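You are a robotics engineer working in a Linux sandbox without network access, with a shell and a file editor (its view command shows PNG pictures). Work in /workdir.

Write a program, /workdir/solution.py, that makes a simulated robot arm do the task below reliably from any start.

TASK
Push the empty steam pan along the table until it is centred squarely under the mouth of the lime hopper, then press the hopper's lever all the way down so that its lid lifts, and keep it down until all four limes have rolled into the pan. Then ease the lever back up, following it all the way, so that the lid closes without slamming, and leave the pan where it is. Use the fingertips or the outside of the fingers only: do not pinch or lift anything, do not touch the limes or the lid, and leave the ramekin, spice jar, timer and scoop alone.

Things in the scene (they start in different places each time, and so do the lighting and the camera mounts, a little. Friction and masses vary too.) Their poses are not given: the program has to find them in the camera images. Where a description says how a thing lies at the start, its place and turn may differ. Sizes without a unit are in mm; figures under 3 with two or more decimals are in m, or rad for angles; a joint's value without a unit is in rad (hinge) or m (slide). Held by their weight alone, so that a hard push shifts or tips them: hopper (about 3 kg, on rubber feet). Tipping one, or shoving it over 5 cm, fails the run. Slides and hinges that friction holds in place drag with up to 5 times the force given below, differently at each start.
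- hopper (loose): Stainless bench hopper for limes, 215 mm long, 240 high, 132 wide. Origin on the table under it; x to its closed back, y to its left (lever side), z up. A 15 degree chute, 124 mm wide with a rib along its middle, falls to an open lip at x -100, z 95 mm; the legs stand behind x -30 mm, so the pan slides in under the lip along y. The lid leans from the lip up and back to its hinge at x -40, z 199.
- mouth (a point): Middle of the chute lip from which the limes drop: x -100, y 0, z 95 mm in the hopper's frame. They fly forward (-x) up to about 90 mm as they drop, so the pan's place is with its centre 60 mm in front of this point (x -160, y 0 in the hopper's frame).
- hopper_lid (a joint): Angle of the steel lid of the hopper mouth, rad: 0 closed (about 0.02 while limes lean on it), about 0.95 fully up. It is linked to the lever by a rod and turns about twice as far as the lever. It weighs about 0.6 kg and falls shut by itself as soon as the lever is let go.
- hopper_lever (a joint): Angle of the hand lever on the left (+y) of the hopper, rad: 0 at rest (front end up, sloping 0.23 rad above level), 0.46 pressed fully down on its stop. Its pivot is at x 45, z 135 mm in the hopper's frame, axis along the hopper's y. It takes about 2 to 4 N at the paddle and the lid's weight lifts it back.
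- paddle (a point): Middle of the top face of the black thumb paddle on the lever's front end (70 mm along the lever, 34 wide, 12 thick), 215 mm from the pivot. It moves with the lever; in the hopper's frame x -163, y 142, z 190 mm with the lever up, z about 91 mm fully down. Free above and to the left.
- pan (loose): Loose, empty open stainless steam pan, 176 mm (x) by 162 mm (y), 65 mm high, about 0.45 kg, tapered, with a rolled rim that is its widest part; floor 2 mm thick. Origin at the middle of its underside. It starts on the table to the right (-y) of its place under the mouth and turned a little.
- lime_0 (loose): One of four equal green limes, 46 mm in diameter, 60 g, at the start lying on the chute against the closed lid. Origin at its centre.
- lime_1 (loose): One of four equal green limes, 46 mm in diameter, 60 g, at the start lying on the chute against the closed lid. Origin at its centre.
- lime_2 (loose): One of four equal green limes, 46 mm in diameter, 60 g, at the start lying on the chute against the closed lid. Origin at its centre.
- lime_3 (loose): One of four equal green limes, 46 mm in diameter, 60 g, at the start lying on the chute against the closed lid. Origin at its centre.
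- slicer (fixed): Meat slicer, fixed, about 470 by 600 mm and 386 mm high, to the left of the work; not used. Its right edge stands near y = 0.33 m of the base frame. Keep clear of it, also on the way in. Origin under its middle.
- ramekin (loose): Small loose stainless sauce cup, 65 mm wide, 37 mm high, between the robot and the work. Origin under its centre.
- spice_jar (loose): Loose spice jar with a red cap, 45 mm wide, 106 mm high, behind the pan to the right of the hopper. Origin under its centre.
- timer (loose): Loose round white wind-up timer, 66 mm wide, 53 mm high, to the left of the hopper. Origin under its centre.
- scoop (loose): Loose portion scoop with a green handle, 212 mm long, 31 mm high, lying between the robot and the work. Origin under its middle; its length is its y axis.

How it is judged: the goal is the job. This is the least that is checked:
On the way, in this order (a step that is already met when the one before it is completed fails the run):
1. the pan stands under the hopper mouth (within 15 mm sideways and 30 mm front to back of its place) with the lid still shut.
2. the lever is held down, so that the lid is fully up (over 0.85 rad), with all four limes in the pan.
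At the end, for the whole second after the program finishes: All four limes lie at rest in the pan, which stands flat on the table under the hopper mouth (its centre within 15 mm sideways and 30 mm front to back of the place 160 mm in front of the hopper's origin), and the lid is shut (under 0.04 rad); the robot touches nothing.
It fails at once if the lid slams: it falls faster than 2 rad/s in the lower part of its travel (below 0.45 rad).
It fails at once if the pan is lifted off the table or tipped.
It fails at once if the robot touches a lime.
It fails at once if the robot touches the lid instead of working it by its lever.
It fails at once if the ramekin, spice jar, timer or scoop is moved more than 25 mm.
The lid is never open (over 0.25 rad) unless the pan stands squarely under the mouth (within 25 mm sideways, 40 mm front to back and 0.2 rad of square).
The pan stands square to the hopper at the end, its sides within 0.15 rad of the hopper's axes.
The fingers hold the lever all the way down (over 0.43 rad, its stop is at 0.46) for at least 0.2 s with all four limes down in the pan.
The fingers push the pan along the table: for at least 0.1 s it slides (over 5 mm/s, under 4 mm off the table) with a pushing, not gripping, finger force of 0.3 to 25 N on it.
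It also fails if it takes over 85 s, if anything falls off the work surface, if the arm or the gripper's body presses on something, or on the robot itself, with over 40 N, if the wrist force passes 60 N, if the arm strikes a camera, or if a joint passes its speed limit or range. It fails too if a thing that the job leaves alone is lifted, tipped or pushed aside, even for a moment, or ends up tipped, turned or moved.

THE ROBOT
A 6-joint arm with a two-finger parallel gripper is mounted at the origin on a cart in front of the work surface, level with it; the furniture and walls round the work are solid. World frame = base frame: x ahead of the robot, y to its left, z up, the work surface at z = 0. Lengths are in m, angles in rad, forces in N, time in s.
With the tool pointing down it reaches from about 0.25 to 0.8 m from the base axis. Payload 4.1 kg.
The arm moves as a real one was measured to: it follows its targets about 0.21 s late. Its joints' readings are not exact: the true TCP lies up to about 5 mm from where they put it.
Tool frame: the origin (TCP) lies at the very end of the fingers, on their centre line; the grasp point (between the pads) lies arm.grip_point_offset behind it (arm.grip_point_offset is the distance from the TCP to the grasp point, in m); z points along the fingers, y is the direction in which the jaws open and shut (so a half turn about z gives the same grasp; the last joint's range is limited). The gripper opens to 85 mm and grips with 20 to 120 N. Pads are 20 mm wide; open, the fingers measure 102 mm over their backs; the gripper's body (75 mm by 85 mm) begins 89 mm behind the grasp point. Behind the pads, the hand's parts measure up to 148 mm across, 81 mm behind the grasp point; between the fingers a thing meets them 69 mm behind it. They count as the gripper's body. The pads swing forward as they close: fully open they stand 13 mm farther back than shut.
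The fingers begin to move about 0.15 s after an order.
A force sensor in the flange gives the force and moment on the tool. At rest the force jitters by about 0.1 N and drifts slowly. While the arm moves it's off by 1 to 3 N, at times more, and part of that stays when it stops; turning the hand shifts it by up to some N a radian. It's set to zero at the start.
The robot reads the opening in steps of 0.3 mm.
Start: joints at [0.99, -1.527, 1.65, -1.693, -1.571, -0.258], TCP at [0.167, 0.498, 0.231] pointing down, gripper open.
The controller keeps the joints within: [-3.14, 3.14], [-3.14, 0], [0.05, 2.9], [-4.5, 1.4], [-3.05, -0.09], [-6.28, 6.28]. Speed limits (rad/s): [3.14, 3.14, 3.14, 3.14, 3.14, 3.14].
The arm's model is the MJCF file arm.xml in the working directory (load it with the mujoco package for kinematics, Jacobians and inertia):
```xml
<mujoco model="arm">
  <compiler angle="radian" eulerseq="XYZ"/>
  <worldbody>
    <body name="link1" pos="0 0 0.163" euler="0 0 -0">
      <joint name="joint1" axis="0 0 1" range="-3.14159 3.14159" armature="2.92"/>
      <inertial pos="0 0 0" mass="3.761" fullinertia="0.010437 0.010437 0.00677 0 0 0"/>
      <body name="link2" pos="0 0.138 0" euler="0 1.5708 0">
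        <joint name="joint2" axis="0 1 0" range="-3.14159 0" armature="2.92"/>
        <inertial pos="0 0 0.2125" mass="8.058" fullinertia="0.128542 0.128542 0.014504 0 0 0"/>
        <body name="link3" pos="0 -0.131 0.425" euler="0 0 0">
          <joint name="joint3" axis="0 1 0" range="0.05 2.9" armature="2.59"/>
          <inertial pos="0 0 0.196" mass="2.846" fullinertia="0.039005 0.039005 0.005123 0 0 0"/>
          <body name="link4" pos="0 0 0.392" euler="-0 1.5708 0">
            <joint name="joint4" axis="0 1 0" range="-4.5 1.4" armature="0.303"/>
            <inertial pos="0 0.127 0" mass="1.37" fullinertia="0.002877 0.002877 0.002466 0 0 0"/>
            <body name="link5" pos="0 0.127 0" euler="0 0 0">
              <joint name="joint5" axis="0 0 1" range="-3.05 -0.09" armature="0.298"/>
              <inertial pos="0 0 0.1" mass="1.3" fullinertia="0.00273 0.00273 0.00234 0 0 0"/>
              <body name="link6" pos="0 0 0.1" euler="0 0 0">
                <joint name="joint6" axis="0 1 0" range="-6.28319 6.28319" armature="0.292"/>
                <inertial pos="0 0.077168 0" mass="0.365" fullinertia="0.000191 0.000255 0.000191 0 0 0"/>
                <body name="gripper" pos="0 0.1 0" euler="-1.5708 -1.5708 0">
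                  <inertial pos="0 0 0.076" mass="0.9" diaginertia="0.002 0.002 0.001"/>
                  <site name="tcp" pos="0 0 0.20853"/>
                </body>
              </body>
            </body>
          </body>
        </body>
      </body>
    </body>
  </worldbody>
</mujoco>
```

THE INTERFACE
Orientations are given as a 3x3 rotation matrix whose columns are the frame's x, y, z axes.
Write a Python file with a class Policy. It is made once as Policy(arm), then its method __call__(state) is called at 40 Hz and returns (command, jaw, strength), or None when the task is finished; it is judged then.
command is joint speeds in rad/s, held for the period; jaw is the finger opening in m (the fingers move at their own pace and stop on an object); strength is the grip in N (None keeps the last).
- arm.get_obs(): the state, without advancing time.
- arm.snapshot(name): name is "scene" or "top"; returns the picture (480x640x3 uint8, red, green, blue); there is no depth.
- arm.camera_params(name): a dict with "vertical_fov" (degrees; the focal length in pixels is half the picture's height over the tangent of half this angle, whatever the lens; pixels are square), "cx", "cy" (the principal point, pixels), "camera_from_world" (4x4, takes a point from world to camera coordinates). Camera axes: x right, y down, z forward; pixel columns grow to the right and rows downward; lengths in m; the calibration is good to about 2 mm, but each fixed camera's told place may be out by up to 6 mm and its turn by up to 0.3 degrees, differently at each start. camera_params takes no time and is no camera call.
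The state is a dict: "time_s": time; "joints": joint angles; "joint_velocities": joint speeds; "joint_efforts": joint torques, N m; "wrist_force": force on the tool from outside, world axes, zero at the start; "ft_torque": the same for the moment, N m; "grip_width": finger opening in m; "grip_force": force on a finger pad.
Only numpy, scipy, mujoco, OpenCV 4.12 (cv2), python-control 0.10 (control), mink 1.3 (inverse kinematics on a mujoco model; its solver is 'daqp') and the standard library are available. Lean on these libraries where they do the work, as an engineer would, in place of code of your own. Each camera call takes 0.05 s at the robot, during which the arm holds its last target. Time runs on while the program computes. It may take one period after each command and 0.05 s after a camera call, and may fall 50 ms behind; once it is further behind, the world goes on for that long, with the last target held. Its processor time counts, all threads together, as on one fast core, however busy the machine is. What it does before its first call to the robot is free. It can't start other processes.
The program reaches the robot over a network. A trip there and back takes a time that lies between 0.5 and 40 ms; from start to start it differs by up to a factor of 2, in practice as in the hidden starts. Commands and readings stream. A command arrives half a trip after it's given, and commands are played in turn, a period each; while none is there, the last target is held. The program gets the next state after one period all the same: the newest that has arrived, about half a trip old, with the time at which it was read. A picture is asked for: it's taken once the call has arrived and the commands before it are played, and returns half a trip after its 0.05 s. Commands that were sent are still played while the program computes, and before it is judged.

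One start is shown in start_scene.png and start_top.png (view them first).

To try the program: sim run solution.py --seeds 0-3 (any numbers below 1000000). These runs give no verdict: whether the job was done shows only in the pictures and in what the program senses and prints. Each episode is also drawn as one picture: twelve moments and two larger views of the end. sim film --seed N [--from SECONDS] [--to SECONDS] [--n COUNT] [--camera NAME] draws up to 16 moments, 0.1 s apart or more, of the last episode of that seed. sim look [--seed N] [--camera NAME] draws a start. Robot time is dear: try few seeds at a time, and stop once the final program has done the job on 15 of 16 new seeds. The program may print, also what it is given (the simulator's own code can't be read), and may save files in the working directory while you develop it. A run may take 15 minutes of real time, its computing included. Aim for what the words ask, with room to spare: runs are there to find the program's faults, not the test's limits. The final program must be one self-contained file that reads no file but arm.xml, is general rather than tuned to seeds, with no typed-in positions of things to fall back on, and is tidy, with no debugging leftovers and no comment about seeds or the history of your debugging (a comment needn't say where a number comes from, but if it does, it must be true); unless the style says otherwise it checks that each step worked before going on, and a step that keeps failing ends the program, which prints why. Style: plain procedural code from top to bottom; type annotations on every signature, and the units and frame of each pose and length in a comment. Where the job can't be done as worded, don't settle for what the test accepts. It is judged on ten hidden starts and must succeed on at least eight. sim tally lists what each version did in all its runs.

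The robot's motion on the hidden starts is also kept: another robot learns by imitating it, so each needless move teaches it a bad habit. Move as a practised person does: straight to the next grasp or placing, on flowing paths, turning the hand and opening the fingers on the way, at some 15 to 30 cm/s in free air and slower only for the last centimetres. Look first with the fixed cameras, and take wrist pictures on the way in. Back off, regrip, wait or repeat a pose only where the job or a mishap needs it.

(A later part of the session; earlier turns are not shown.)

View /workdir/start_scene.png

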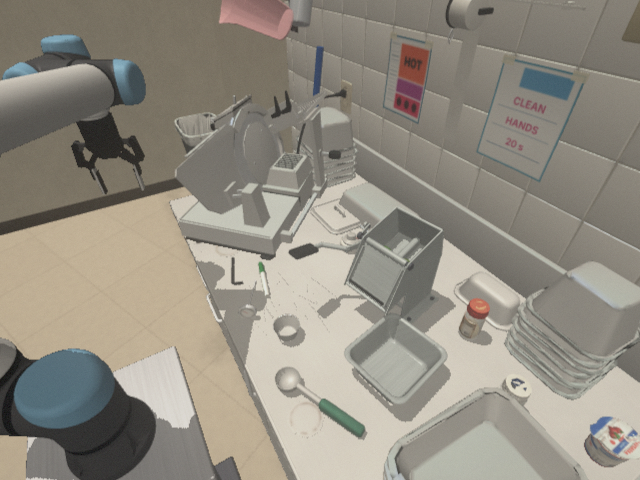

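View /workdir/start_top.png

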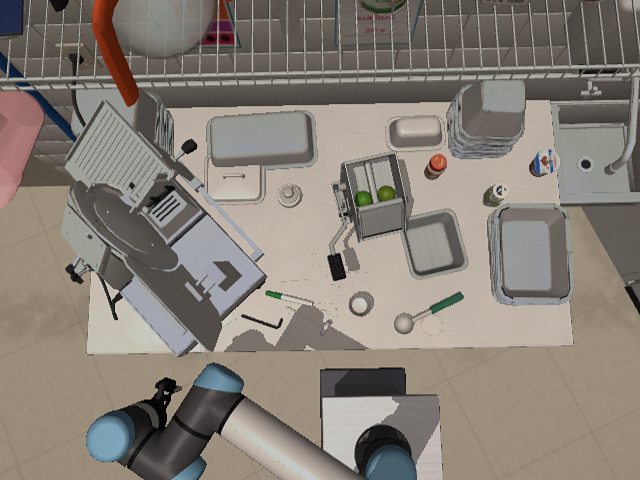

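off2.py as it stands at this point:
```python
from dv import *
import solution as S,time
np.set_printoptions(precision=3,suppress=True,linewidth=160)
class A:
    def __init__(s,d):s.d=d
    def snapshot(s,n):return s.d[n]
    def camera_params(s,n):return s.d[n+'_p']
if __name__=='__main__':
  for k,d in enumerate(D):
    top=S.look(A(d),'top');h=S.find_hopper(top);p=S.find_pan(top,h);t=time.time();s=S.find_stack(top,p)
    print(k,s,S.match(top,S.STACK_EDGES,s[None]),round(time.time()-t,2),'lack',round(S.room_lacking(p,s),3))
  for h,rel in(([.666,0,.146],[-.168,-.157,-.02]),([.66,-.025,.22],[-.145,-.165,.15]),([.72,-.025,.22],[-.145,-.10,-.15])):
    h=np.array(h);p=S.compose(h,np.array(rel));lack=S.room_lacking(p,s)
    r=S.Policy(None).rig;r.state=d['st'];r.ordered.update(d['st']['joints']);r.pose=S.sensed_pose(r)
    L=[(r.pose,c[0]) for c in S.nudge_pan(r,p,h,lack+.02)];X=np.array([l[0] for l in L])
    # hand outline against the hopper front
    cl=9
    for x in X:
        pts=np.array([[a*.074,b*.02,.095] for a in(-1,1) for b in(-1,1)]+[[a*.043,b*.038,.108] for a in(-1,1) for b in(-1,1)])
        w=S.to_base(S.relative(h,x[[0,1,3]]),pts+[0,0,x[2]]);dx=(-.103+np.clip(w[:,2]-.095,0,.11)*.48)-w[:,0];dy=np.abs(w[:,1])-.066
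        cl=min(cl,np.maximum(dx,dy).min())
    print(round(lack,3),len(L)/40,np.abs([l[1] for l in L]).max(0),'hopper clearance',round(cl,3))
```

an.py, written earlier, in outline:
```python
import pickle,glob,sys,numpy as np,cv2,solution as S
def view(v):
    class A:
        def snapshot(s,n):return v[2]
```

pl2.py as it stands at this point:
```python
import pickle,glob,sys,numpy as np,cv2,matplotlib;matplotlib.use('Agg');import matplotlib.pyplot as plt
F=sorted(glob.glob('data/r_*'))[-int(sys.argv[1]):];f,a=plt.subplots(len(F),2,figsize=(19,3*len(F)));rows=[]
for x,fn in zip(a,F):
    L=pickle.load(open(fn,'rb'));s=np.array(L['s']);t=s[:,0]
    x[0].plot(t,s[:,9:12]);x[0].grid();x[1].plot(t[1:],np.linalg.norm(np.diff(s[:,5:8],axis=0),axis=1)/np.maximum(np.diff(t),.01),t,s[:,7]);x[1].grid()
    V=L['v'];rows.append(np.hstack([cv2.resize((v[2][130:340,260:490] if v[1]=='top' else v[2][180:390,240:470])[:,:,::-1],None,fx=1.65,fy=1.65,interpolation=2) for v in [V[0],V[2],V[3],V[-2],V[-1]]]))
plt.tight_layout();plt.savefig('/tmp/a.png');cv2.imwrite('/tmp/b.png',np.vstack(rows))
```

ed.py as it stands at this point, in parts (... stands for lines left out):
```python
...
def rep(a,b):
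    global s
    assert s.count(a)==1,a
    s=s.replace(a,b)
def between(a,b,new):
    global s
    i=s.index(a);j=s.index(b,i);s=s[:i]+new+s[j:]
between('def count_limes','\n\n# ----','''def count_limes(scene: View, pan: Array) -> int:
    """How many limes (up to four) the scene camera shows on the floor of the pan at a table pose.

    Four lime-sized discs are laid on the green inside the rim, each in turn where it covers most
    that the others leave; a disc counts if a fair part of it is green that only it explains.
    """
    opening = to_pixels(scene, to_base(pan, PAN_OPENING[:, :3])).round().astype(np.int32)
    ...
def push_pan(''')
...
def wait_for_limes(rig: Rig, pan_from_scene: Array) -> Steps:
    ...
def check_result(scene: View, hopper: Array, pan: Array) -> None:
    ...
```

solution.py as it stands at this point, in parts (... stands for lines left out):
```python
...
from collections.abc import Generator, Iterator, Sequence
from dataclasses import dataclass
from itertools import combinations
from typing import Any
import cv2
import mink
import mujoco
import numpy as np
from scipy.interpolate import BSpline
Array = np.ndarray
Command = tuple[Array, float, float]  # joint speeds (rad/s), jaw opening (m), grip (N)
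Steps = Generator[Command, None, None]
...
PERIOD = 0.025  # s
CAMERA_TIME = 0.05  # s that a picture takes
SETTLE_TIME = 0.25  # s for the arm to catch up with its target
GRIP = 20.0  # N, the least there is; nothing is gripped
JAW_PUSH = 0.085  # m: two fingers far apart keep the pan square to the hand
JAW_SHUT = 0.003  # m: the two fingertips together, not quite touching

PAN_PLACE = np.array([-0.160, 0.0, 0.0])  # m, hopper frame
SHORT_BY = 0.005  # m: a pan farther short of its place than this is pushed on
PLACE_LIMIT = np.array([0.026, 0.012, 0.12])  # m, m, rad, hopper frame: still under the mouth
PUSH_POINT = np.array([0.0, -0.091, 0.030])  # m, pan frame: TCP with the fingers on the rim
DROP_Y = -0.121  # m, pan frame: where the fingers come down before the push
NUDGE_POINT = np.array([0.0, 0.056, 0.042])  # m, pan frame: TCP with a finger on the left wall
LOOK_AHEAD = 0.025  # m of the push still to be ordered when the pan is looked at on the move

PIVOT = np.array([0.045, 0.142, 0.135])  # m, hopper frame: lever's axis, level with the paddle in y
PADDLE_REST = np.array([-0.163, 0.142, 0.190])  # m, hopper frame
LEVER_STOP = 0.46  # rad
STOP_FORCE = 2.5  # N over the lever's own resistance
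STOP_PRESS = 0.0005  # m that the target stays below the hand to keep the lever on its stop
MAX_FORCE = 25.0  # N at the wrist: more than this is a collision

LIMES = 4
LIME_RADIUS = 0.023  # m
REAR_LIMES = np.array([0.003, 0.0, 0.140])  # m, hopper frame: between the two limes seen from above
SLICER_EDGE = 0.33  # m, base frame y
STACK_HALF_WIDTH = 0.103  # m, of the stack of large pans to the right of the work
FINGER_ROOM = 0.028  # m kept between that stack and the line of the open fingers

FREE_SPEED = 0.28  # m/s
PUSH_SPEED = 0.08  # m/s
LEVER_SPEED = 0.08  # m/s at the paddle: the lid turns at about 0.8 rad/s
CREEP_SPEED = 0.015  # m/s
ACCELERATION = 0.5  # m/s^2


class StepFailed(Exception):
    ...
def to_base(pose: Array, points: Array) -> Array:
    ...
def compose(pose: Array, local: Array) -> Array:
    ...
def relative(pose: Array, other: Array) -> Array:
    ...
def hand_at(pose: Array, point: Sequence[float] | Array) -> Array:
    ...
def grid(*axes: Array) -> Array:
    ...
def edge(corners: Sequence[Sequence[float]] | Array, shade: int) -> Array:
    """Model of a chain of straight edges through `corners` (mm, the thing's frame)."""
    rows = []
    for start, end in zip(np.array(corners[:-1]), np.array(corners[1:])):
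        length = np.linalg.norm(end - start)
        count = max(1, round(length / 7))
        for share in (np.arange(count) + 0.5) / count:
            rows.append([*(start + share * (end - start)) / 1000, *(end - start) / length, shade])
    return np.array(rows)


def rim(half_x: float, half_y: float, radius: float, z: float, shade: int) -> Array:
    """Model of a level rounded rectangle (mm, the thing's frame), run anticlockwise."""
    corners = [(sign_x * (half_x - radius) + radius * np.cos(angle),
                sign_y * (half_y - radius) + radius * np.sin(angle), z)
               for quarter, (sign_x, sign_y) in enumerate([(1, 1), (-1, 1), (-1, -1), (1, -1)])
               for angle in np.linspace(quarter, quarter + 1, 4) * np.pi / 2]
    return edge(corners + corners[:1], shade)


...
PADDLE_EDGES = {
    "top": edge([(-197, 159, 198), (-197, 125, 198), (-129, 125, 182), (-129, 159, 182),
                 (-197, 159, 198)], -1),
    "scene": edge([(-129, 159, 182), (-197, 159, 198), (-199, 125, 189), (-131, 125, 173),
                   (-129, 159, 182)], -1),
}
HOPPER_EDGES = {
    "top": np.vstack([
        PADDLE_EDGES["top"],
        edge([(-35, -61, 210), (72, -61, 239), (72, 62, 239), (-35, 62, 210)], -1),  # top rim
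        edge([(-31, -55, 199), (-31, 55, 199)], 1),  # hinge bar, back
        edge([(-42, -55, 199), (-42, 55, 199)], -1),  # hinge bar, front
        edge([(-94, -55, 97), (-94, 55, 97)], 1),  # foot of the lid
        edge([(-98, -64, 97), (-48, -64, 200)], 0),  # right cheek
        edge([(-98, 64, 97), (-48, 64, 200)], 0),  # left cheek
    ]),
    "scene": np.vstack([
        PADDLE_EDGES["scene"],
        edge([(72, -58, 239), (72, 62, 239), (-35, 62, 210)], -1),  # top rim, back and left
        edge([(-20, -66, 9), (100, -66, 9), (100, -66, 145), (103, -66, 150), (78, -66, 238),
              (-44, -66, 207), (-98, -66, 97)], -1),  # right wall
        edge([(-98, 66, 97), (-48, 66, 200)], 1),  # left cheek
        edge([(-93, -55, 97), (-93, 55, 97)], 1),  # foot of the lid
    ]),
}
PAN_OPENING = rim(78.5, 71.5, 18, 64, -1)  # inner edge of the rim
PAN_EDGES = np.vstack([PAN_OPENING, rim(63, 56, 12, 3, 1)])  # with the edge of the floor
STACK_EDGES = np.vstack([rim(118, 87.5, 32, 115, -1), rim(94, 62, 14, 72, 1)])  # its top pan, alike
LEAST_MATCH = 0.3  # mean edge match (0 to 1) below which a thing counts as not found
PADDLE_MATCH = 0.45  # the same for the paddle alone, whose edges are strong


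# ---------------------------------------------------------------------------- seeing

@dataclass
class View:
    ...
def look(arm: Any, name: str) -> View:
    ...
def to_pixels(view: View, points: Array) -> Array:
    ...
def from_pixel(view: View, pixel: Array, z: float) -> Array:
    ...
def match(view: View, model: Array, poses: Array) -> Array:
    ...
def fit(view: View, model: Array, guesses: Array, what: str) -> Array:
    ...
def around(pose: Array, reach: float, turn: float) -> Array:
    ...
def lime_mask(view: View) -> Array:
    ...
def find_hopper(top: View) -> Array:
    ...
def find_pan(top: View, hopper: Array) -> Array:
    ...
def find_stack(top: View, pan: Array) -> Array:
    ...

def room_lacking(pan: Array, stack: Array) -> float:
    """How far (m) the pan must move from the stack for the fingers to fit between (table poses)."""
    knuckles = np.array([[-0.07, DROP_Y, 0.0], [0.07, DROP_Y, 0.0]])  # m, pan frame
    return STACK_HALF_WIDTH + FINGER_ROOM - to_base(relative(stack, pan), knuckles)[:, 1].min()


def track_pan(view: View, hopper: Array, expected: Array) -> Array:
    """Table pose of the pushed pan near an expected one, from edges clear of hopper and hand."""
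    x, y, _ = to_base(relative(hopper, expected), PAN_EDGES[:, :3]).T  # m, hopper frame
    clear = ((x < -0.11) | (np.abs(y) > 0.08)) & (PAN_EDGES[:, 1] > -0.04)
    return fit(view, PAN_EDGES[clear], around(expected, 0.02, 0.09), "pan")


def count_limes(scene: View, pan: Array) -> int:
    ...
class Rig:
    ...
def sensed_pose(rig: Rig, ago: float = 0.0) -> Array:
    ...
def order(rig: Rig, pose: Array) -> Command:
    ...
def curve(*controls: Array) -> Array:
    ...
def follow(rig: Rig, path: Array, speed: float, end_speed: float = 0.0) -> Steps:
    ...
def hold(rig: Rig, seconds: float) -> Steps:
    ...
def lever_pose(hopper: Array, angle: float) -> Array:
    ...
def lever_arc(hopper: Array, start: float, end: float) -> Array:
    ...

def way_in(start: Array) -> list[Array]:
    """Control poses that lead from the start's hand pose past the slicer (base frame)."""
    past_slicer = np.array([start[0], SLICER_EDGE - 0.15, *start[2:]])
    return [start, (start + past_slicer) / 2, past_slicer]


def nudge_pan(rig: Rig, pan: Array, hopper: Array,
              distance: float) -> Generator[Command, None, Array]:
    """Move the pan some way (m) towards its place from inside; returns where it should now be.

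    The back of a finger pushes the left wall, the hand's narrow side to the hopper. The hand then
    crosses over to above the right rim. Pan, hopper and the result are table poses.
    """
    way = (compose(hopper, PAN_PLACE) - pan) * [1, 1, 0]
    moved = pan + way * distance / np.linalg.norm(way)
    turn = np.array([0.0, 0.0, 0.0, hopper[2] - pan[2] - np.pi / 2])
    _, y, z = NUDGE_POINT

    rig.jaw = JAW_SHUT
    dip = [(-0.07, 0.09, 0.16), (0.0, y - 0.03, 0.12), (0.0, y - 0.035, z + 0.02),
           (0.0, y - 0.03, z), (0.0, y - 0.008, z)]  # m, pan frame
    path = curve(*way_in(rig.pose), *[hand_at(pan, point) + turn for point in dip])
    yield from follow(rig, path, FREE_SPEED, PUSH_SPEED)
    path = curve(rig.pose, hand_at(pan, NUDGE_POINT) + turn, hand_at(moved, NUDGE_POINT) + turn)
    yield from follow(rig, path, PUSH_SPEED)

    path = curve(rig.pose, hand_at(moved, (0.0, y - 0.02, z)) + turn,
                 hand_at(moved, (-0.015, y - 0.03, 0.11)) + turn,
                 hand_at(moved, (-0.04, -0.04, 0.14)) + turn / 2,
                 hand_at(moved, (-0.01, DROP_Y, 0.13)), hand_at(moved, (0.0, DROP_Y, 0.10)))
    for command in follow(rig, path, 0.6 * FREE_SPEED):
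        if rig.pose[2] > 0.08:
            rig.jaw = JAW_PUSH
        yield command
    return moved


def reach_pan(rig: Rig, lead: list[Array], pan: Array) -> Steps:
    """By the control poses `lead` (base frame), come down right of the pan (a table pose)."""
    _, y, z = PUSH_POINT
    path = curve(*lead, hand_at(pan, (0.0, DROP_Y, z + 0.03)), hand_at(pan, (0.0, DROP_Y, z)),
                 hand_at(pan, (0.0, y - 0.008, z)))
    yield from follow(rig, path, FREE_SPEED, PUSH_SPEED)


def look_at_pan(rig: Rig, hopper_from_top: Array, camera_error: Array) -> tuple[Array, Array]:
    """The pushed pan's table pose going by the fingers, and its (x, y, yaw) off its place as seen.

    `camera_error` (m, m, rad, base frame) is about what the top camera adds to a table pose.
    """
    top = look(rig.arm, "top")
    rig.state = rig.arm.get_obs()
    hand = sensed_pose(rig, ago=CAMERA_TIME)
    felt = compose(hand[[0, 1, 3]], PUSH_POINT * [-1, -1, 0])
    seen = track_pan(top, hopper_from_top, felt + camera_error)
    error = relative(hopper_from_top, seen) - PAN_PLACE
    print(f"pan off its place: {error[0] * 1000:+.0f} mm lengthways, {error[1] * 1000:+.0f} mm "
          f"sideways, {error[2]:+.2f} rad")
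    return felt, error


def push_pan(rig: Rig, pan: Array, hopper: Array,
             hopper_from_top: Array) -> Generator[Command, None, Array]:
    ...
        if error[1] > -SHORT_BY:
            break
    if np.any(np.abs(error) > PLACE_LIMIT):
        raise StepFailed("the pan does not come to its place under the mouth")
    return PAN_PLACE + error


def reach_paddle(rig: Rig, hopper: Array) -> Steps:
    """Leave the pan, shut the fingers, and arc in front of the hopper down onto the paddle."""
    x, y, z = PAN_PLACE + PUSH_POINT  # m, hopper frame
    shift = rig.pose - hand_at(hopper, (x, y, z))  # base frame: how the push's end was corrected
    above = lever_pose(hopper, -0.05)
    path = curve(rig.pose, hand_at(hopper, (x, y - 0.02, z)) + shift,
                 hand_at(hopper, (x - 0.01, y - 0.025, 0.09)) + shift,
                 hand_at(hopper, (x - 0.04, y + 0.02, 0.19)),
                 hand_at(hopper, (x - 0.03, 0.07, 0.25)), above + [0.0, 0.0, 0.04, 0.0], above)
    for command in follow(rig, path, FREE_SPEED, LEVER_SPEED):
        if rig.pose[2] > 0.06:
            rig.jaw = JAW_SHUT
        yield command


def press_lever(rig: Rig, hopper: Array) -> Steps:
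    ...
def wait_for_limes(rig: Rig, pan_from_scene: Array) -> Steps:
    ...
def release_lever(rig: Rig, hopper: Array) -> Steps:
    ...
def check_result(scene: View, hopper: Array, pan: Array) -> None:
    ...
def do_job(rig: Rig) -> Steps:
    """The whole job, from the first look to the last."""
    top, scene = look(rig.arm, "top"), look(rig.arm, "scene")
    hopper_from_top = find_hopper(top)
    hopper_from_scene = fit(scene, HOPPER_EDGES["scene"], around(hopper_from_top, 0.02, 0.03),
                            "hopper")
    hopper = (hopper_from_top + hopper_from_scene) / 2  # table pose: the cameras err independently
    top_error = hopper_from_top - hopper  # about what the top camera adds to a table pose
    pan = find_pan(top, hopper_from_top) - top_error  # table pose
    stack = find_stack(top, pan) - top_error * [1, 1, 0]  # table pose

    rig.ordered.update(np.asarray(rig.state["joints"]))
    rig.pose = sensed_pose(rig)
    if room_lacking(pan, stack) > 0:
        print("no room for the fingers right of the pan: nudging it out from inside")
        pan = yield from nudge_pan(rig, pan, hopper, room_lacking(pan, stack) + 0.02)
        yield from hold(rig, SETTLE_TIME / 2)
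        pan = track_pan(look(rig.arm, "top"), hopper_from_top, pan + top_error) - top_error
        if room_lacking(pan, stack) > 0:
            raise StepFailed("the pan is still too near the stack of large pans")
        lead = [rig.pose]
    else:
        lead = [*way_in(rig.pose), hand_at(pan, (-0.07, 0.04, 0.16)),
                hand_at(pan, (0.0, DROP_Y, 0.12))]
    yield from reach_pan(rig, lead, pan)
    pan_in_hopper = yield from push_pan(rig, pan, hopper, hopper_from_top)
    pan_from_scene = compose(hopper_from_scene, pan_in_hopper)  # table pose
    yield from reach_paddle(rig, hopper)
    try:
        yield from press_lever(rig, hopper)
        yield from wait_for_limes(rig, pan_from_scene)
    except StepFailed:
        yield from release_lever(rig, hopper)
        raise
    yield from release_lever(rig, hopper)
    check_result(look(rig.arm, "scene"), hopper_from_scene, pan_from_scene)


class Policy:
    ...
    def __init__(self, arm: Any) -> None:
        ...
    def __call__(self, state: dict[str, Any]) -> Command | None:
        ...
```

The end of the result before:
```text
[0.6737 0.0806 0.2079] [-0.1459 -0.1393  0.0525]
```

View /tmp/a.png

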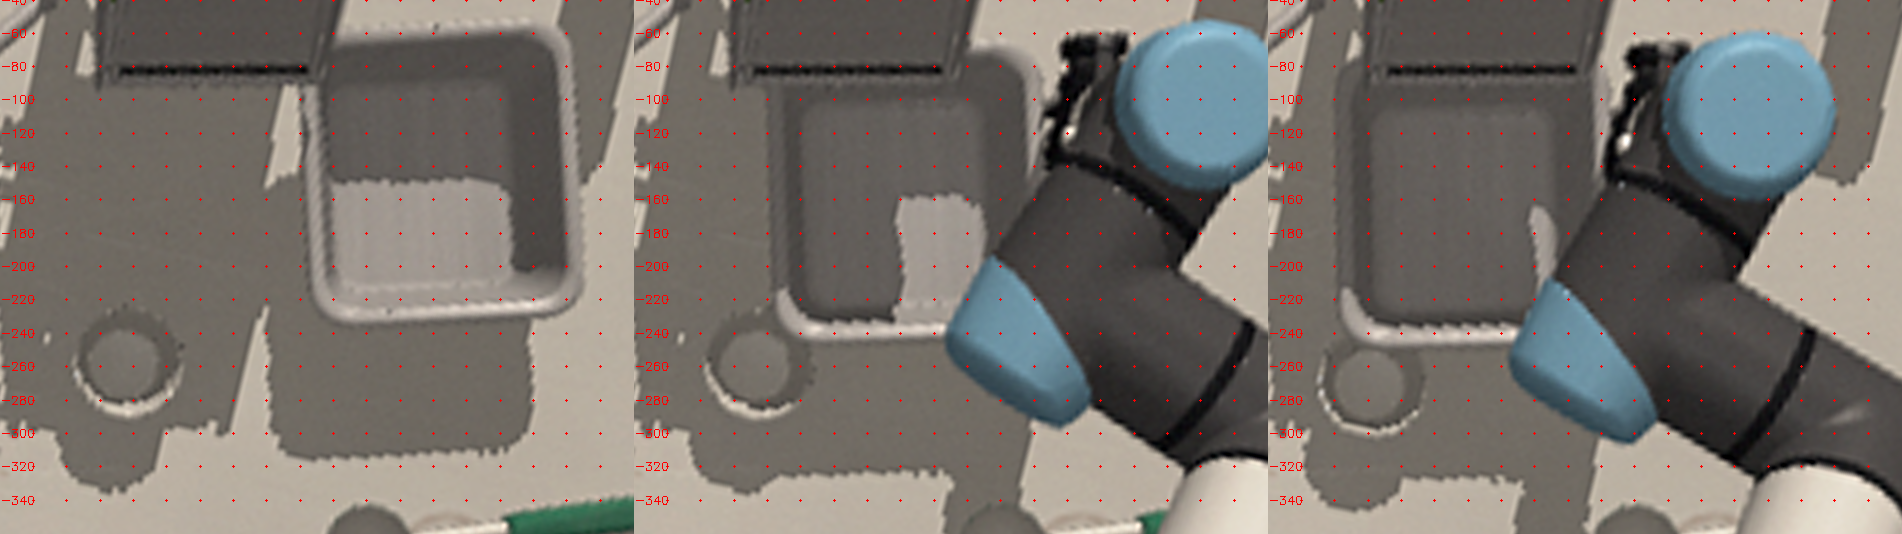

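```bash
cd /workdir; cat > ram.py <<'E'
from off2 import *
import re
DD=list(D)
for i in range(3,63):
    d=dict(D[0]);d['top']=cv2.imread(f'pics/look_{i}.png')[:,:,::-1].copy();DD.append(d)
def circ(r,z,s):
    a=np.linspace(0,2*np.pi,25);return S.edge(np.c_[r*np.cos(a),r*np.sin(a),0*a+z],s)
M=np.vstack([circ(31.5,37,-1),circ(20,2,1)]);T=[];acc=0
for k,d in enumerate(DD):
    top=S.look(A(d),'top');h=S.find_hopper(top);p=S.find_pan(top,h)
    g=S.compose(h,S.grid(np.arange(-.42,-.21,.004),np.arange(-.22,.22,.004),np.zeros(1)))
    t=time.time();S.LEAST_MATCH=0;r=S.fit(top,M,g,'');t=time.time()-t
    sc=S.match(top,M,g);far=np.linalg.norm((g-r)[:,:2],axis=1)>.03
    rr=S.relative(h,r)
    print(k if k<21 else k+179,r[:2],rr[:2],S.relative(h,p)[:2],S.match(top,M,r[None]),sc[far].max().round(2),round(t,2),'<<<' if rr[0]>-.278 else '')
    U,V=np.meshgrid(np.arange(.06,-.06,-.0008),np.arange(.06,-.06,-.0008));X=np.stack([V+r[0],U+r[1],0*U+.037],-1)
    im=cv2.remap(d['top'],S.to_pixels(top,X).astype(np.float32),None,2)[:,:,::-1].copy();acc=acc+im/len(DD);T.append(im)
T+=[acc.astype(np.uint8)]*(84-len(T));cv2.circle(T[-1],(75,75),int(32.5/.8),(0,0,255));cv2.circle(T[-1],(75,75),25,(0,0,255))
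cv2.imwrite('/tmp/a.png',np.vstack([np.hstack(T[i:i+12]) for i in range(0,84,12)]))
E
python ram.py
```

View /tmp/a.png

```text
0 [0.41  0.069] [-0.286  0.072] [-0.16  -0.134] [0.609] 0.54 0.02 
1 [0.343 0.003] [-0.331 -0.168] [-0.151 -0.095] [0.667] 0.28 0.02 
2 [ 0.357 -0.075] [-0.292 -0.132] [-0.155 -0.111] [0.603] 0.57 0.03 
3 [0.373 0.054] [-0.314  0.015] [-0.166 -0.133] [0.741] 0.4 0.03 
4 [0.399 0.089] [-0.318  0.002] [-0.155 -0.137] [0.738] 0.45 0.02 
5 [0.375 0.041] [-0.304 -0.09 ] [-0.167 -0.136] [0.693] 0.29 0.02 
6 [ 0.36  -0.011] [-0.294 -0.111] [-0.145 -0.119] [0.686] 0.41 0.03 
7 [ 0.388 -0.012] [-0.288 -0.198] [-0.162 -0.098] [0.697] 0.28 0.02 
8 [ 0.409 -0.009] [-0.291 -0.051] [-0.148 -0.134] [0.741] 0.43 0.02 
9 [0.388 0.077] [-0.301  0.058] [-0.152 -0.096] [0.651] 0.5 0.03 
10 [0.381 0.084] [-0.351 -0.006] [-0.157 -0.154] [0.605] 0.45 0.02 
11 [0.368 0.014] [-0.284 -0.108] [-0.165 -0.095] [0.459] 0.27 0.02 
12 [0.339 0.028] [-0.307 -0.123] [-0.15  -0.095] [0.705] 0.46 0.02 
13 [0.345 0.066] [-0.371 -0.096] [-0.167 -0.094] [0.655] 0.27 0.02 
14 [0.348 0.065] [-0.344  0.092] [-0.153 -0.125] [0.622] 0.52 0.03 
15 [0.371 0.051] [-0.306 -0.159] [-0.155 -0.153] [0.665] 0.24 0.02 
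16 [0.358 0.055] [-0.308  0.031] [-0.163 -0.136] [0.639] 0.38 0.03 
17 [ 0.34 -0.02] [-0.309 -0.112] [-0.154 -0.165] [0.674] 0.49 0.02 
18 [0.358 0.027] [-0.282 -0.078] [-0.145 -0.122] [0.714] 0.43 0.02 
19 [0.353 0.036] [-0.301 -0.079] [-0.162 -0.11 ] [0.661] 0.49 0.02 
20 [0.369 0.036] [-0.288  0.079] [-0.168 -0.157] [0.71] 0.42 0.03 
200 [0.315 0.061] [-0.324 -0.123] [-0.156 -0.123] [0.726] 0.27 0.03 
201 [ 0.348 -0.029] [-0.324 -0.074] [-0.157 -0.121] [0.725] 0.41 0.02 
202 [0.32  0.049] [-0.296  0.071] [-0.161 -0.128] [0.65] 0.49 0.03 
203 [0.31  0.036] [-0.328 -0.09 ] [-0.163 -0.099] [0.559] 0.29 0.02 
204 [0.345 0.079] [-0.303 -0.088] [-0.171 -0.149] [0.413] 0.29 0.02 
205 [0.349 0.02 ] [-0.303 -0.095] [-0.161 -0.157] [0.483] 0.33 0.03 
206 [0.366 0.039] [-0.28  -0.031] [-0.145 -0.152] [0.475] 0.42 0.02 
207 [0.329 0.034] [-0.307 -0.047] [-0.152 -0.13 ] [0.51] 0.49 0.03 
208 [0.376 0.065] [-0.3   -0.044] [-0.144 -0.102] [0.731] 0.37 0.02 
209 [0.285 0.033] [-0.318 -0.101] [-0.17  -0.113] [0.594] 0.26 0.03 
210 [0.397 0.097] [-0.257  0.059] [-0.169 -0.118] [0.749] 0.42 0.03 <<<
211 [0.361 0.021] [-0.309 -0.046] [-0.16  -0.086] [0.405] 0.25 0.02 
212 [0.379 0.03 ] [-0.319  0.018] [-0.164 -0.154] [0.588] 0.49 0.02 
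213 [0.393 0.077] [-0.292 -0.027] [-0.16  -0.104] [0.658] 0.43 0.02 
214 [0.382 0.087] [-0.227  0.059] [-0.161 -0.102] [0.69] 0.39 0.03 <<<
215 [0.339 0.029] [-0.339  0.035] [-0.154 -0.095] [0.621] 0.53 0.03 
216 [0.34  0.045] [-0.32  -0.048] [-0.151 -0.094] [0.651] 0.47 0.02 
217 [0.37  0.051] [-0.291 -0.066] [-0.157 -0.093] [0.747] 0.33 0.03 
218 [ 0.36  -0.098] [-0.352 -0.16 ] [-0.166 -0.144] [0.422] 0.42 0.02 
219 [0.352 0.047] [-0.292  0.055] [-0.16  -0.099] [0.689] 0.45 0.03 
220 [0.382 0.007] [-0.283  0.01 ] [-0.16  -0.105] [0.595] 0.46 0.02 
221 [0.34  0.059] [-0.3    0.017] [-0.16  -0.093] [0.702] 0.36 0.03 
222 [0.33  0.057] [-0.321  0.002] [-0.148 -0.156] [0.705] 0.33 0.03 
223 [ 0.319 -0.02 ] [-0.312 -0.12 ] [-0.154 -0.149] [0.489] 0.28 0.02 
224 [0.349 0.039] [-0.294 -0.004] [-0.153 -0.121] [0.603] 0.4 0.03 
225 [ 0.338 -0.035] [-0.308 -0.121] [-0.156 -0.097] [0.72] 0.39 0.02 
226 [0.367 0.064] [-0.317  0.052] [-0.154 -0.156] [0.63] 0.44 0.03 
227 [0.332 0.086] [-0.327 -0.024] [-0.15  -0.137] [0.581] 0.25 0.02 
228 [0.345 0.057] [-0.289 -0.035] [-0.153 -0.143] [0.61] 0.48 0.03 
229 [0.34  0.046] [-0.316 -0.085] [-0.157 -0.135] [0.504] 0.33 0.03 
230 [0.33  0.032] [-0.314  0.095] [-0.159 -0.095] [0.648] 0.52 0.03 
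231 [0.328 0.046] [-0.316 -0.112] [-0.156 -0.132] [0.562] 0.47 0.02 
232 [0.318 0.043] [-0.326 -0.075] [-0.159 -0.143] [0.755] 0.36 0.02 
233 [ 0.297 -0.03 ] [-0.337 -0.119] [-0.169 -0.113] [0.452] 0.28 0.03 
234 [0.324 0.015] [-0.32  -0.131] [-0.159 -0.111] [0.421] 0.32 0.03 
235 [0.329 0.097] [-0.307  0.069] [-0.149 -0.158] [0.618] 0.48 0.02 
236 [0.351 0.035] [-0.306  0.027] [-0.158 -0.116] [0.752] 0.47 0.03 
237 [0.3   0.011] [-0.372 -0.016] [-0.152 -0.159] [0.604] 0.41 0.02 
238 [0.319 0.06 ] [-0.313 -0.04 ] [-0.153 -0.116] [0.613] 0.29 0.03 
239 [0.356 0.078] [-0.286  0.069] [-0.148 -0.146] [0.741] 0.45 0.02 
240 [0.403 0.04 ] [-0.287  0.082] [-0.157 -0.163] [0.68] 0.49 0.03 
241 [0.348 0.058] [-0.287  0.009] [-0.165 -0.121] [0.542] 0.36 0.02 
242 [0.35  0.024] [-0.3   -0.128] [-0.151 -0.139] [0.773] 0.27 0.03 
243 [0.316 0.063] [-0.336  0.037] [-0.162 -0.133] [0.696] 0.5 0.02 
244 [0.374 0.085] [-0.275  0.056] [-0.162 -0.158] [0.644] 0.43 0.02 <<<
245 [0.351 0.022] [-0.286 -0.043] [-0.148 -0.138] [0.675] 0.36 0.03 
246 [0.327 0.016] [-0.31  -0.012] [-0.153 -0.151] [0.74] 0.34 0.02 
247 [0.375 0.106] [-0.253  0.09 ] [-0.159 -0.14 ] [0.568] 0.41 0.03 <<<
248 [0.316 0.014] [-0.322  0.014] [-0.154 -0.136] [0.559] 0.5 0.02 
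249 [0.333 0.047] [-0.298 -0.155] [-0.146 -0.094] [0.711] 0.26 0.02 
250 [0.397 0.038] [-0.304  0.035] [-0.148 -0.107] [0.652] 0.48 0.03 
251 [0.347 0.052] [-0.295 -0.056] [-0.157 -0.147] [0.699] 0.45 0.02 
252 [0.358 0.026] [-0.285  0.016] [-0.16  -0.123] [0.726] 0.48 0.03 
253 [0.376 0.078] [-0.299  0.014] [-0.171 -0.113] [0.646] 0.42 0.02 
254 [0.313 0.007] [-0.304 -0.091] [-0.158 -0.133] [0.617] 0.46 0.03 
255 [0.346 0.033] [-0.342 -0.063] [-0.155 -0.113] [0.667] 0.27 0.02 
256 [0.335 0.032] [-0.331 -0.118] [-0.167 -0.139] [0.691] 0.29 0.03 
257 [ 0.301 -0.086] [-0.371 -0.094] [-0.148 -0.132] [0.327] 0.3 0.02 
258 [0.353 0.066] [-0.296 -0.116] [-0.155 -0.095] [0.411] 0.26 0.02 
259 [0.322 0.022] [-0.339  0.014] [-0.161 -0.103] [0.713] 0.38 0.03
```

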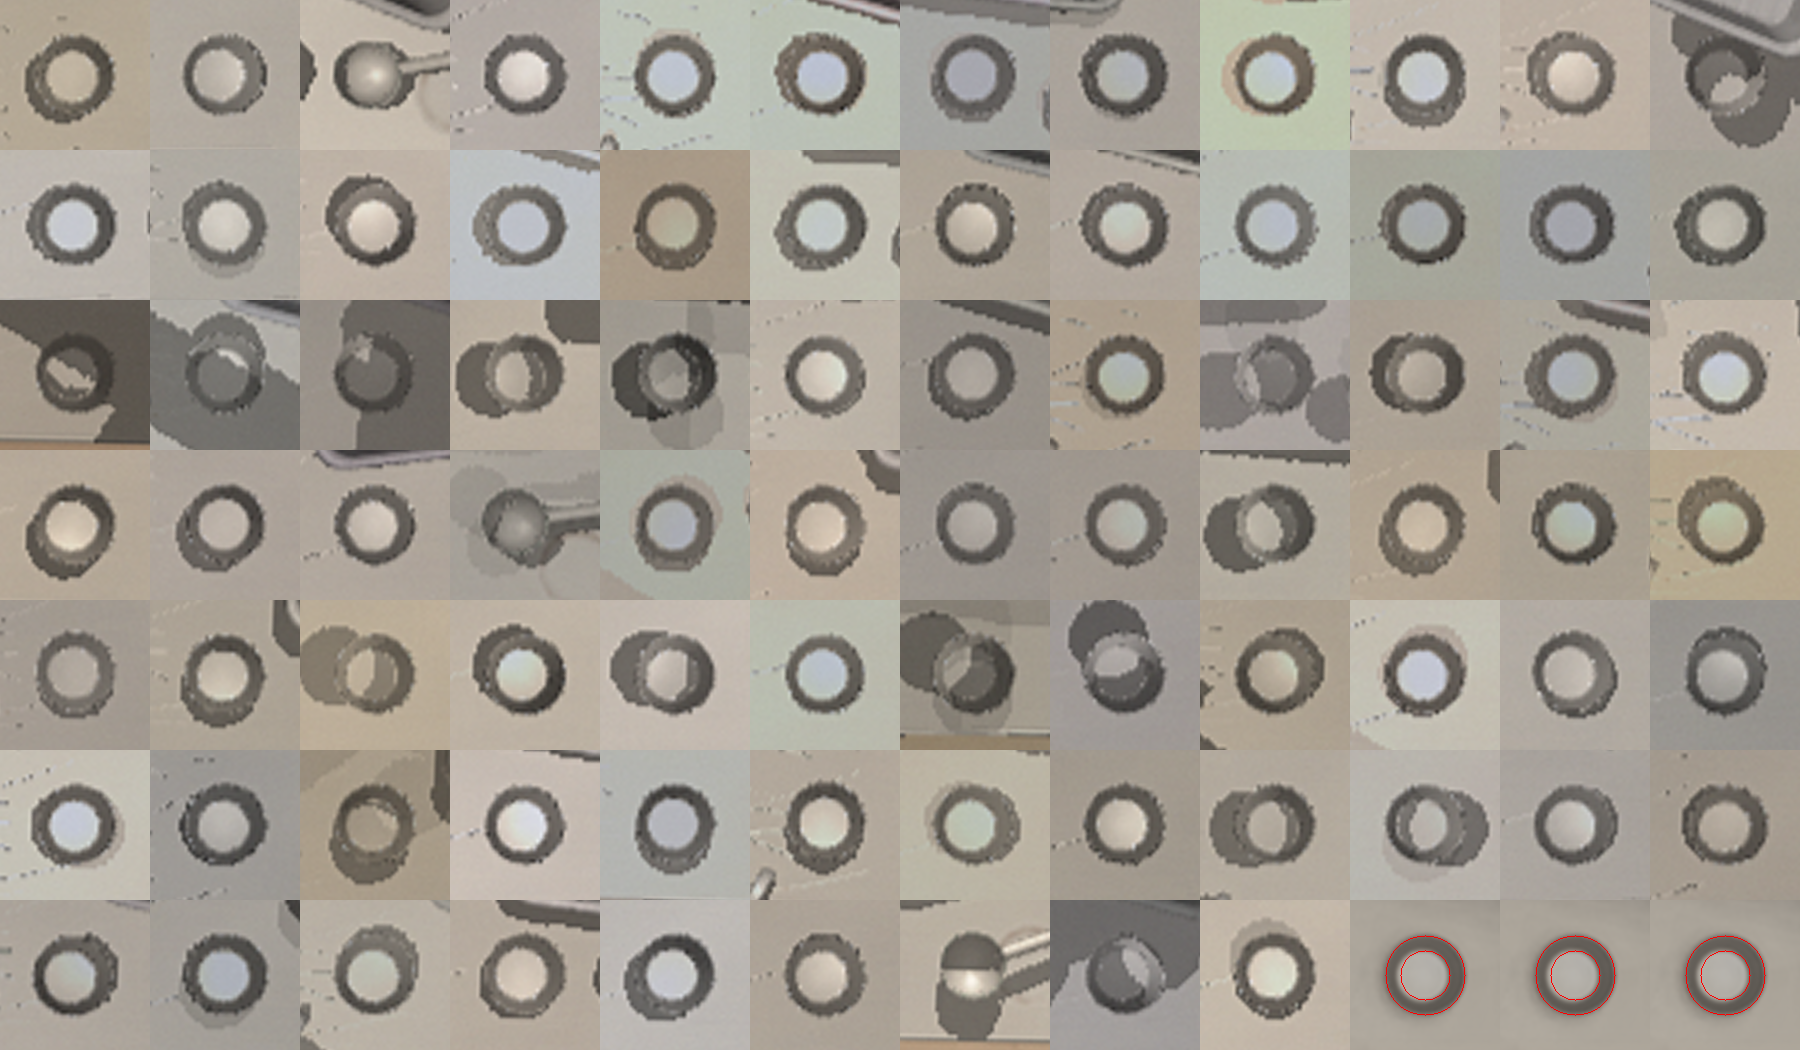

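```bash
cd /workdir; cat > ram2.py <<'E'
exec(open('ram.py').read().split('M=np.vstack')[0])
from an import view
M=np.vstack([circ(31.5,37,-1),circ(20,2,1)]);out=[]
V=[(k if k<21 else k+179,S.look(A(d),'top')) for k,d in enumerate(DD)]+[('log%d'%i,view(pickle.load(open(f,'rb'))['v'][0])) for i,f in enumerate(sorted(glob.glob('data/r_*')))]
for k,top in V:
    h=S.find_hopper(top)
    g=S.compose(h,S.grid(np.arange(-.29,-.2,.002),np.arange(-.12,.125,.002),np.zeros(1)))
    sc=S.match(top,M,g);rr=S.relative(h,g[sc.argmax()]);out.append((sc.max().round(2),k,rr[:2]))
for o in sorted(out,key=lambda o:-o[0]):print(*o,end=' | ')
E
python ram2.py
```

```text
0.74 210 [-0.258  0.058] | 0.74 217 [-0.29  -0.066] | 0.73 8 [-0.29 -0.05] | 0.73 239 [-0.286  0.07 ] | 0.72 252 [-0.284  0.016] | 0.71 18 [-0.282 -0.078] | 0.7 20 [-0.288  0.078] | 0.7 log8 [-0.288  0.078] | 0.68 214 [-0.228  0.058] | 0.67 log7 [-0.286  0.084] | 0.66 240 [-0.286  0.082] | 0.66 245 [-0.286 -0.044] | 0.65 219 [-0.29   0.054] | 0.64 244 [-0.274  0.056] | 0.62 213 [-0.29  -0.026] | 0.6 0 [-0.286  0.074] | 0.6 228 [-0.29  -0.036] | 0.59 220 [-0.284  0.01 ] | 0.58 6 [-0.29  -0.112] | 0.56 247 [-0.254  0.09 ] | 0.56 log5 [-0.252  0.094] | 0.53 224 [-0.29  -0.004] | 0.53 241 [-0.288  0.01 ] | 0.47 206 [-0.28 -0.03] | 0.46 11 [-0.284 -0.108] | 0.46 log2 [-0.284 -0.108] | 0.45 251 [-0.29  -0.056] | 0.39 log6 [-0.252  0.044] | 0.37 202 [-0.29  0.07] | 0.33 257 [-0.248  0.046] | 0.32 225 [-0.202 -0.062] | 0.32 236 [-0.204 -0.082] | 0.32 253 [-0.29  0.01] | 0.31 5 [-0.206 -0.092] | 0.31 201 [-0.202 -0.084] | 0.31 232 [-0.202 -0.104] | 0.31 243 [-0.208 -0.1  ] | 0.3 200 [-0.202 -0.084] | 0.3 255 [-0.204 -0.082] | 0.3 259 [-0.23  -0.054] | 0.29 3 [-0.208 -0.092] | 0.29 7 [-0.21  -0.064] | 0.29 9 [-0.202 -0.066] | 0.29 12 [-0.214 -0.04 ] | 0.29 246 [-0.224 -0.108] | 0.29 256 [-0.218 -0.108] | 0.29 log4 [-0.21  -0.064] | 0.28 16 [-0.21 -0.1 ] | 0.28 19 [-0.208 -0.072] | 0.28 258 [-0.29  -0.116] | 0.27 221 [-0.202 -0.054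] | 0.27 230 [-0.21  -0.066] | 0.26 14 [-0.202 -0.092] | 0.26 209 [-0.218 -0.078] | 0.26 215 [-0.202 -0.062] | 0.26 254 [-0.23  -0.082] | 0.25 10 [-0.204 -0.12 ] | 0.24 13 [-0.206 -0.048] | 0.24 212 [-0.21 -0.12] | 0.23 204 [-0.212 -0.108] | 0.23 222 [-0.212 -0.108] | 0.22 15 [-0.202 -0.114] | 0.22 207 [-0.262 -0.072] | 0.22 227 [-0.202 -0.108] | 0.22 234 [-0.29  -0.114] | 0.22 248 [-0.202 -0.104] | 0.22 log3 [-0.202 -0.114] | 0.21 211 [-0.206 -0.05 ] | 0.21 229 [-0.202 -0.096] | 0.21 242 [-0.202 -0.104] | 0.2 2 [-0.248 -0.114] | 0.2 17 [-0.224 -0.12 ] | 0.2 208 [-0.29  -0.046] | 0.2 223 [-0.202 -0.114] | 0.2 231 [-0.202 -0.044] | 0.2 233 [-0.212 -0.074] | 0.2 log0 [-0.248 -0.114] | 0.19 1 [-0.202 -0.06 ] | 0.19 4 [-0.21  -0.078] | 0.19 203 [-0.208 -0.062] | 0.19 205 [-0.202 -0.114] | 0.19 218 [-0.206 -0.106] | 0.19 log1 [-0.202 -0.06 ] | 0.18 238 [-0.202 -0.078] | 0.18 249 [-0.26   0.116] | 0.18 250 [-0.204 -0.052] | 0.17 216 [-0.268 -0.05 ] | 0.15 237 [-0.214 -0.108] | 0.13 226 [-0.202 -0.114] | 0.13 235 [-0.202 -0.12 ] |
```

```bash
cd /workdir; cat > ed4.py <<'E'
exec(open('ed.py').read().split("between('def count_limes'")[0])
rep('''FINGER_ROOM =''','''FINGER_ROOM =''')
rep('''
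FREE_SPEED =''','''RAMEKIN_RADIUS = 0.0325  # m
RAMEKIN_ROOM = 0.005  # m kept between the ramekin and the pan
PAN_WALL = np.array([0.076, 0.069])  # m, pan frame: half length and width at the ramekin's height
PAN_CORNER = 0.02  # m, radius of the wall's corners there
MOST_SETBACK = 0.024  # m that the pan may stand behind its place to spare the ramekin

FREE_SPEED =''')
rep('[0.026, 0.012, 0.12]','[0.028, 0.012, 0.12]')
rep('''        length = np.linalg.norm(end - start)
''','''        length = np.linalg.norm(end - start)
        if length < 1e-6:
            continue
''')
rep('LEAST_MATCH = 0.3','RAMEKIN_EDGES = np.vstack([rim(31.5, 31.5, 31.5, 37, -1), rim(20, 20, 20, 2, 1)])\nLEAST_MATCH = 0.3')
rep('np.linspace(quarter, quarter + 1, 4)','np.linspace(quarter, quarter + 1, 2 + round(radius / 7))')
rep('def track_pan(','''def ramekin_gap(pan: Array, ramekin: Array) -> Array:
    """Distance (m) between the pan's wall and the ramekin, from table poses (..., 3) of each."""
    local = to_base(pan * [0, 0, -1], ramekin - pan)[..., :2]  # m, pan frame
    beyond = np.maximum(np.abs(local) - (PAN_WALL - PAN_CORNER), 0)
    return np.linalg.norm(beyond, axis=-1) - PAN_CORNER - RAMEKIN_RADIUS


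def choose_target(top: View, hopper: Array, pan: Array) -> Array:
    """Where to push the pan, as (x, y, yaw) in the hopper's frame; the arguments are table poses.

    That is its place, unless the ramekin stands in the way: then just far enough behind it.
    """
    strip = compose(hopper, grid(np.arange(-0.29, -0.2, 0.002), np.arange(-0.12, 0.125, 0.002),
                                 np.zeros(1)))  # table poses along the front of the pan's way
    strip = strip[ramekin_gap(pan, strip) > 0]
    scores = match(top, RAMEKIN_EDGES, strip)
    if scores.max() < LEAST_MATCH:
        return PAN_PLACE
    ramekin = strip[scores.argmax()]
    targets = PAN_PLACE + np.linspace(0, MOST_SETBACK, 13)[:, None] * [1, 0, 0]
    ways = np.linspace(pan, compose(hopper, targets), 12)[2:]  # table poses along each push
    gaps = ramekin_gap(ways, ramekin).min(axis=0)
    if gaps.max() < 0:
        raise StepFailed("the pan cannot get under the mouth without shoving the ramekin")
    best = np.minimum(gaps, RAMEKIN_ROOM).argmax()
    if best > 0:
        print(f"the ramekin is in the way: the pan goes {(targets[best] - PAN_PLACE)[0] * 1000:.0f}"
              " mm behind its place")
    return targets[best]


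def track_pan(''')
rep('''def nudge_pan(rig: Rig, pan: Array, hopper: Array,
              distance''','''def nudge_pan(rig: Rig, pan: Array, place: Array,
              distance''')
rep('Pan, hopper and the result','Pan, place and the result')
rep('(compose(hopper, PAN_PLACE) - pan) * [1, 1, 0]','(place - pan) * [1, 1, 0]')
rep('hopper[2] - pan[2] - np.pi','place[2] - pan[2] - np.pi')
between('def look_at_pan','def reach_paddle','''def look_at_pan(rig: Rig, hopper: Array, top_error: Array) -> tuple[Array, Array]:
    """The pushed pan: its table pose going by the fingers, and its (x, y, yaw) in the hopper frame.

    `hopper` is a table pose, and `top_error` about what the top camera adds to one. That camera
    sees pan and hopper with the same error, so it drops out of the second result.
    """
    top = look(rig.arm, "top")
    rig.state = rig.arm.get_obs()
    hand = sensed_pose(rig, ago=CAMERA_TIME)
    felt = compose(hand[[0, 1, 3]], PUSH_POINT * [-1, -1, 0])
    seen = track_pan(top, hopper + top_error, felt + top_error)
    return felt, relative(hopper + top_error, seen)


def push_pan(rig: Rig, pan: Array, hopper: Array, top_error: Array,
             target: Array) -> Generator[Command, None, Array]:
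    """Push the pan to `target`, aiming the last part by sight; returns where it ends.

    Pan, hopper and top_error are as for look_at_pan; the target and the result are (x, y, yaw) in
    the hopper's frame.
    """
    place = compose(hopper, target)
    nearly = place + (pan - place) * LOOK_AHEAD / np.linalg.norm((pan - place)[:2])
    path = curve(rig.pose, hand_at(pan, PUSH_POINT), hand_at(nearly, PUSH_POINT))
    yield from follow(rig, path, PUSH_SPEED, PUSH_SPEED)

    felt, seen = look_at_pan(rig, hopper, top_error)
    for _ in range(3):
        ahead = max(target[1] - seen[1], 0.0)  # m
        aside = np.clip(target[0] - seen[0], -0.35 * ahead, 0.35 * ahead)  # m: a push steers little
        goal = compose(np.append(felt[:2], place[2]), np.array([aside, ahead, 0.0]))
        yield from follow(rig, curve(rig.pose, hand_at(goal, PUSH_POINT)), 0.6 * PUSH_SPEED)
        yield from hold(rig, SETTLE_TIME)
        felt, seen = look_at_pan(rig, hopper, top_error)
        if seen[1] > target[1] - SHORT_BY:
            break
    error = seen - PAN_PLACE
    print(f"pan off its place: {error[0] * 1000:+.0f} mm lengthways, {error[1] * 1000:+.0f} mm "
          f"sideways, {error[2]:+.2f} rad")
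    if np.any(np.abs(error) > PLACE_LIMIT):
        raise StepFailed("the pan does not come to its place under the mouth")
    return seen


''')
rep('''# table pose

    rig.ordered''','''# table pose
    target = choose_target(top, hopper_from_top, pan + top_error)  # hopper frame

    rig.ordered''')
rep('''nudge_pan(rig, pan, hopper, room_lacking(pan, stack) + 0.02)''','''nudge_pan(rig, pan, compose(hopper, target),
                                   room_lacking(pan, stack) + 0.02)''')
rep('push_pan(rig, pan, hopper, hopper_from_top)','push_pan(rig, pan, hopper, top_error, target)')
open('solution.py','w').write(s)
E
python ed4.py; awk 'length>100' solution.py; cat > ram3.py <<'E'
exec(open('ram2.py').read().split('for k,top in V')[0])
for k,top in V:
    h=S.find_hopper(top);p=S.find_pan(top,h);S.find_stack(top,p);t=time.time()
    try:
        T=S.choose_target(top,h,p)
        if T[0]>-.159:print('   ',k,T,S.relative(h,p),time.time()-t)
    except S.StepFailed as e:print(k,e)
E
python ram3.py
```

```text
the ramekin is in the way: the pan goes 16 mm behind its place
    210 [-0.144  0.     0.   ] [-0.1692 -0.1185 -0.0125] 0.06459879875183105
214 the pan cannot get under the mouth without shoving the ramekin
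the ramekin is in the way: the pan goes 4 mm behind its place
    247 [-0.156  0.     0.   ] [-0.159 -0.14   0.09 ] 0.06188631057739258
the ramekin is in the way: the pan goes 24 mm behind its place
    257 [-0.136  0.     0.   ] [-0.1476 -0.1315  0.0575] 0.06599068641662598
the ramekin is in the way: the pan goes 24 mm behind its place
    log6 [-0.136  0.     0.   ] [-0.1459 -0.1395  0.0475] 0.06523537635803223
```

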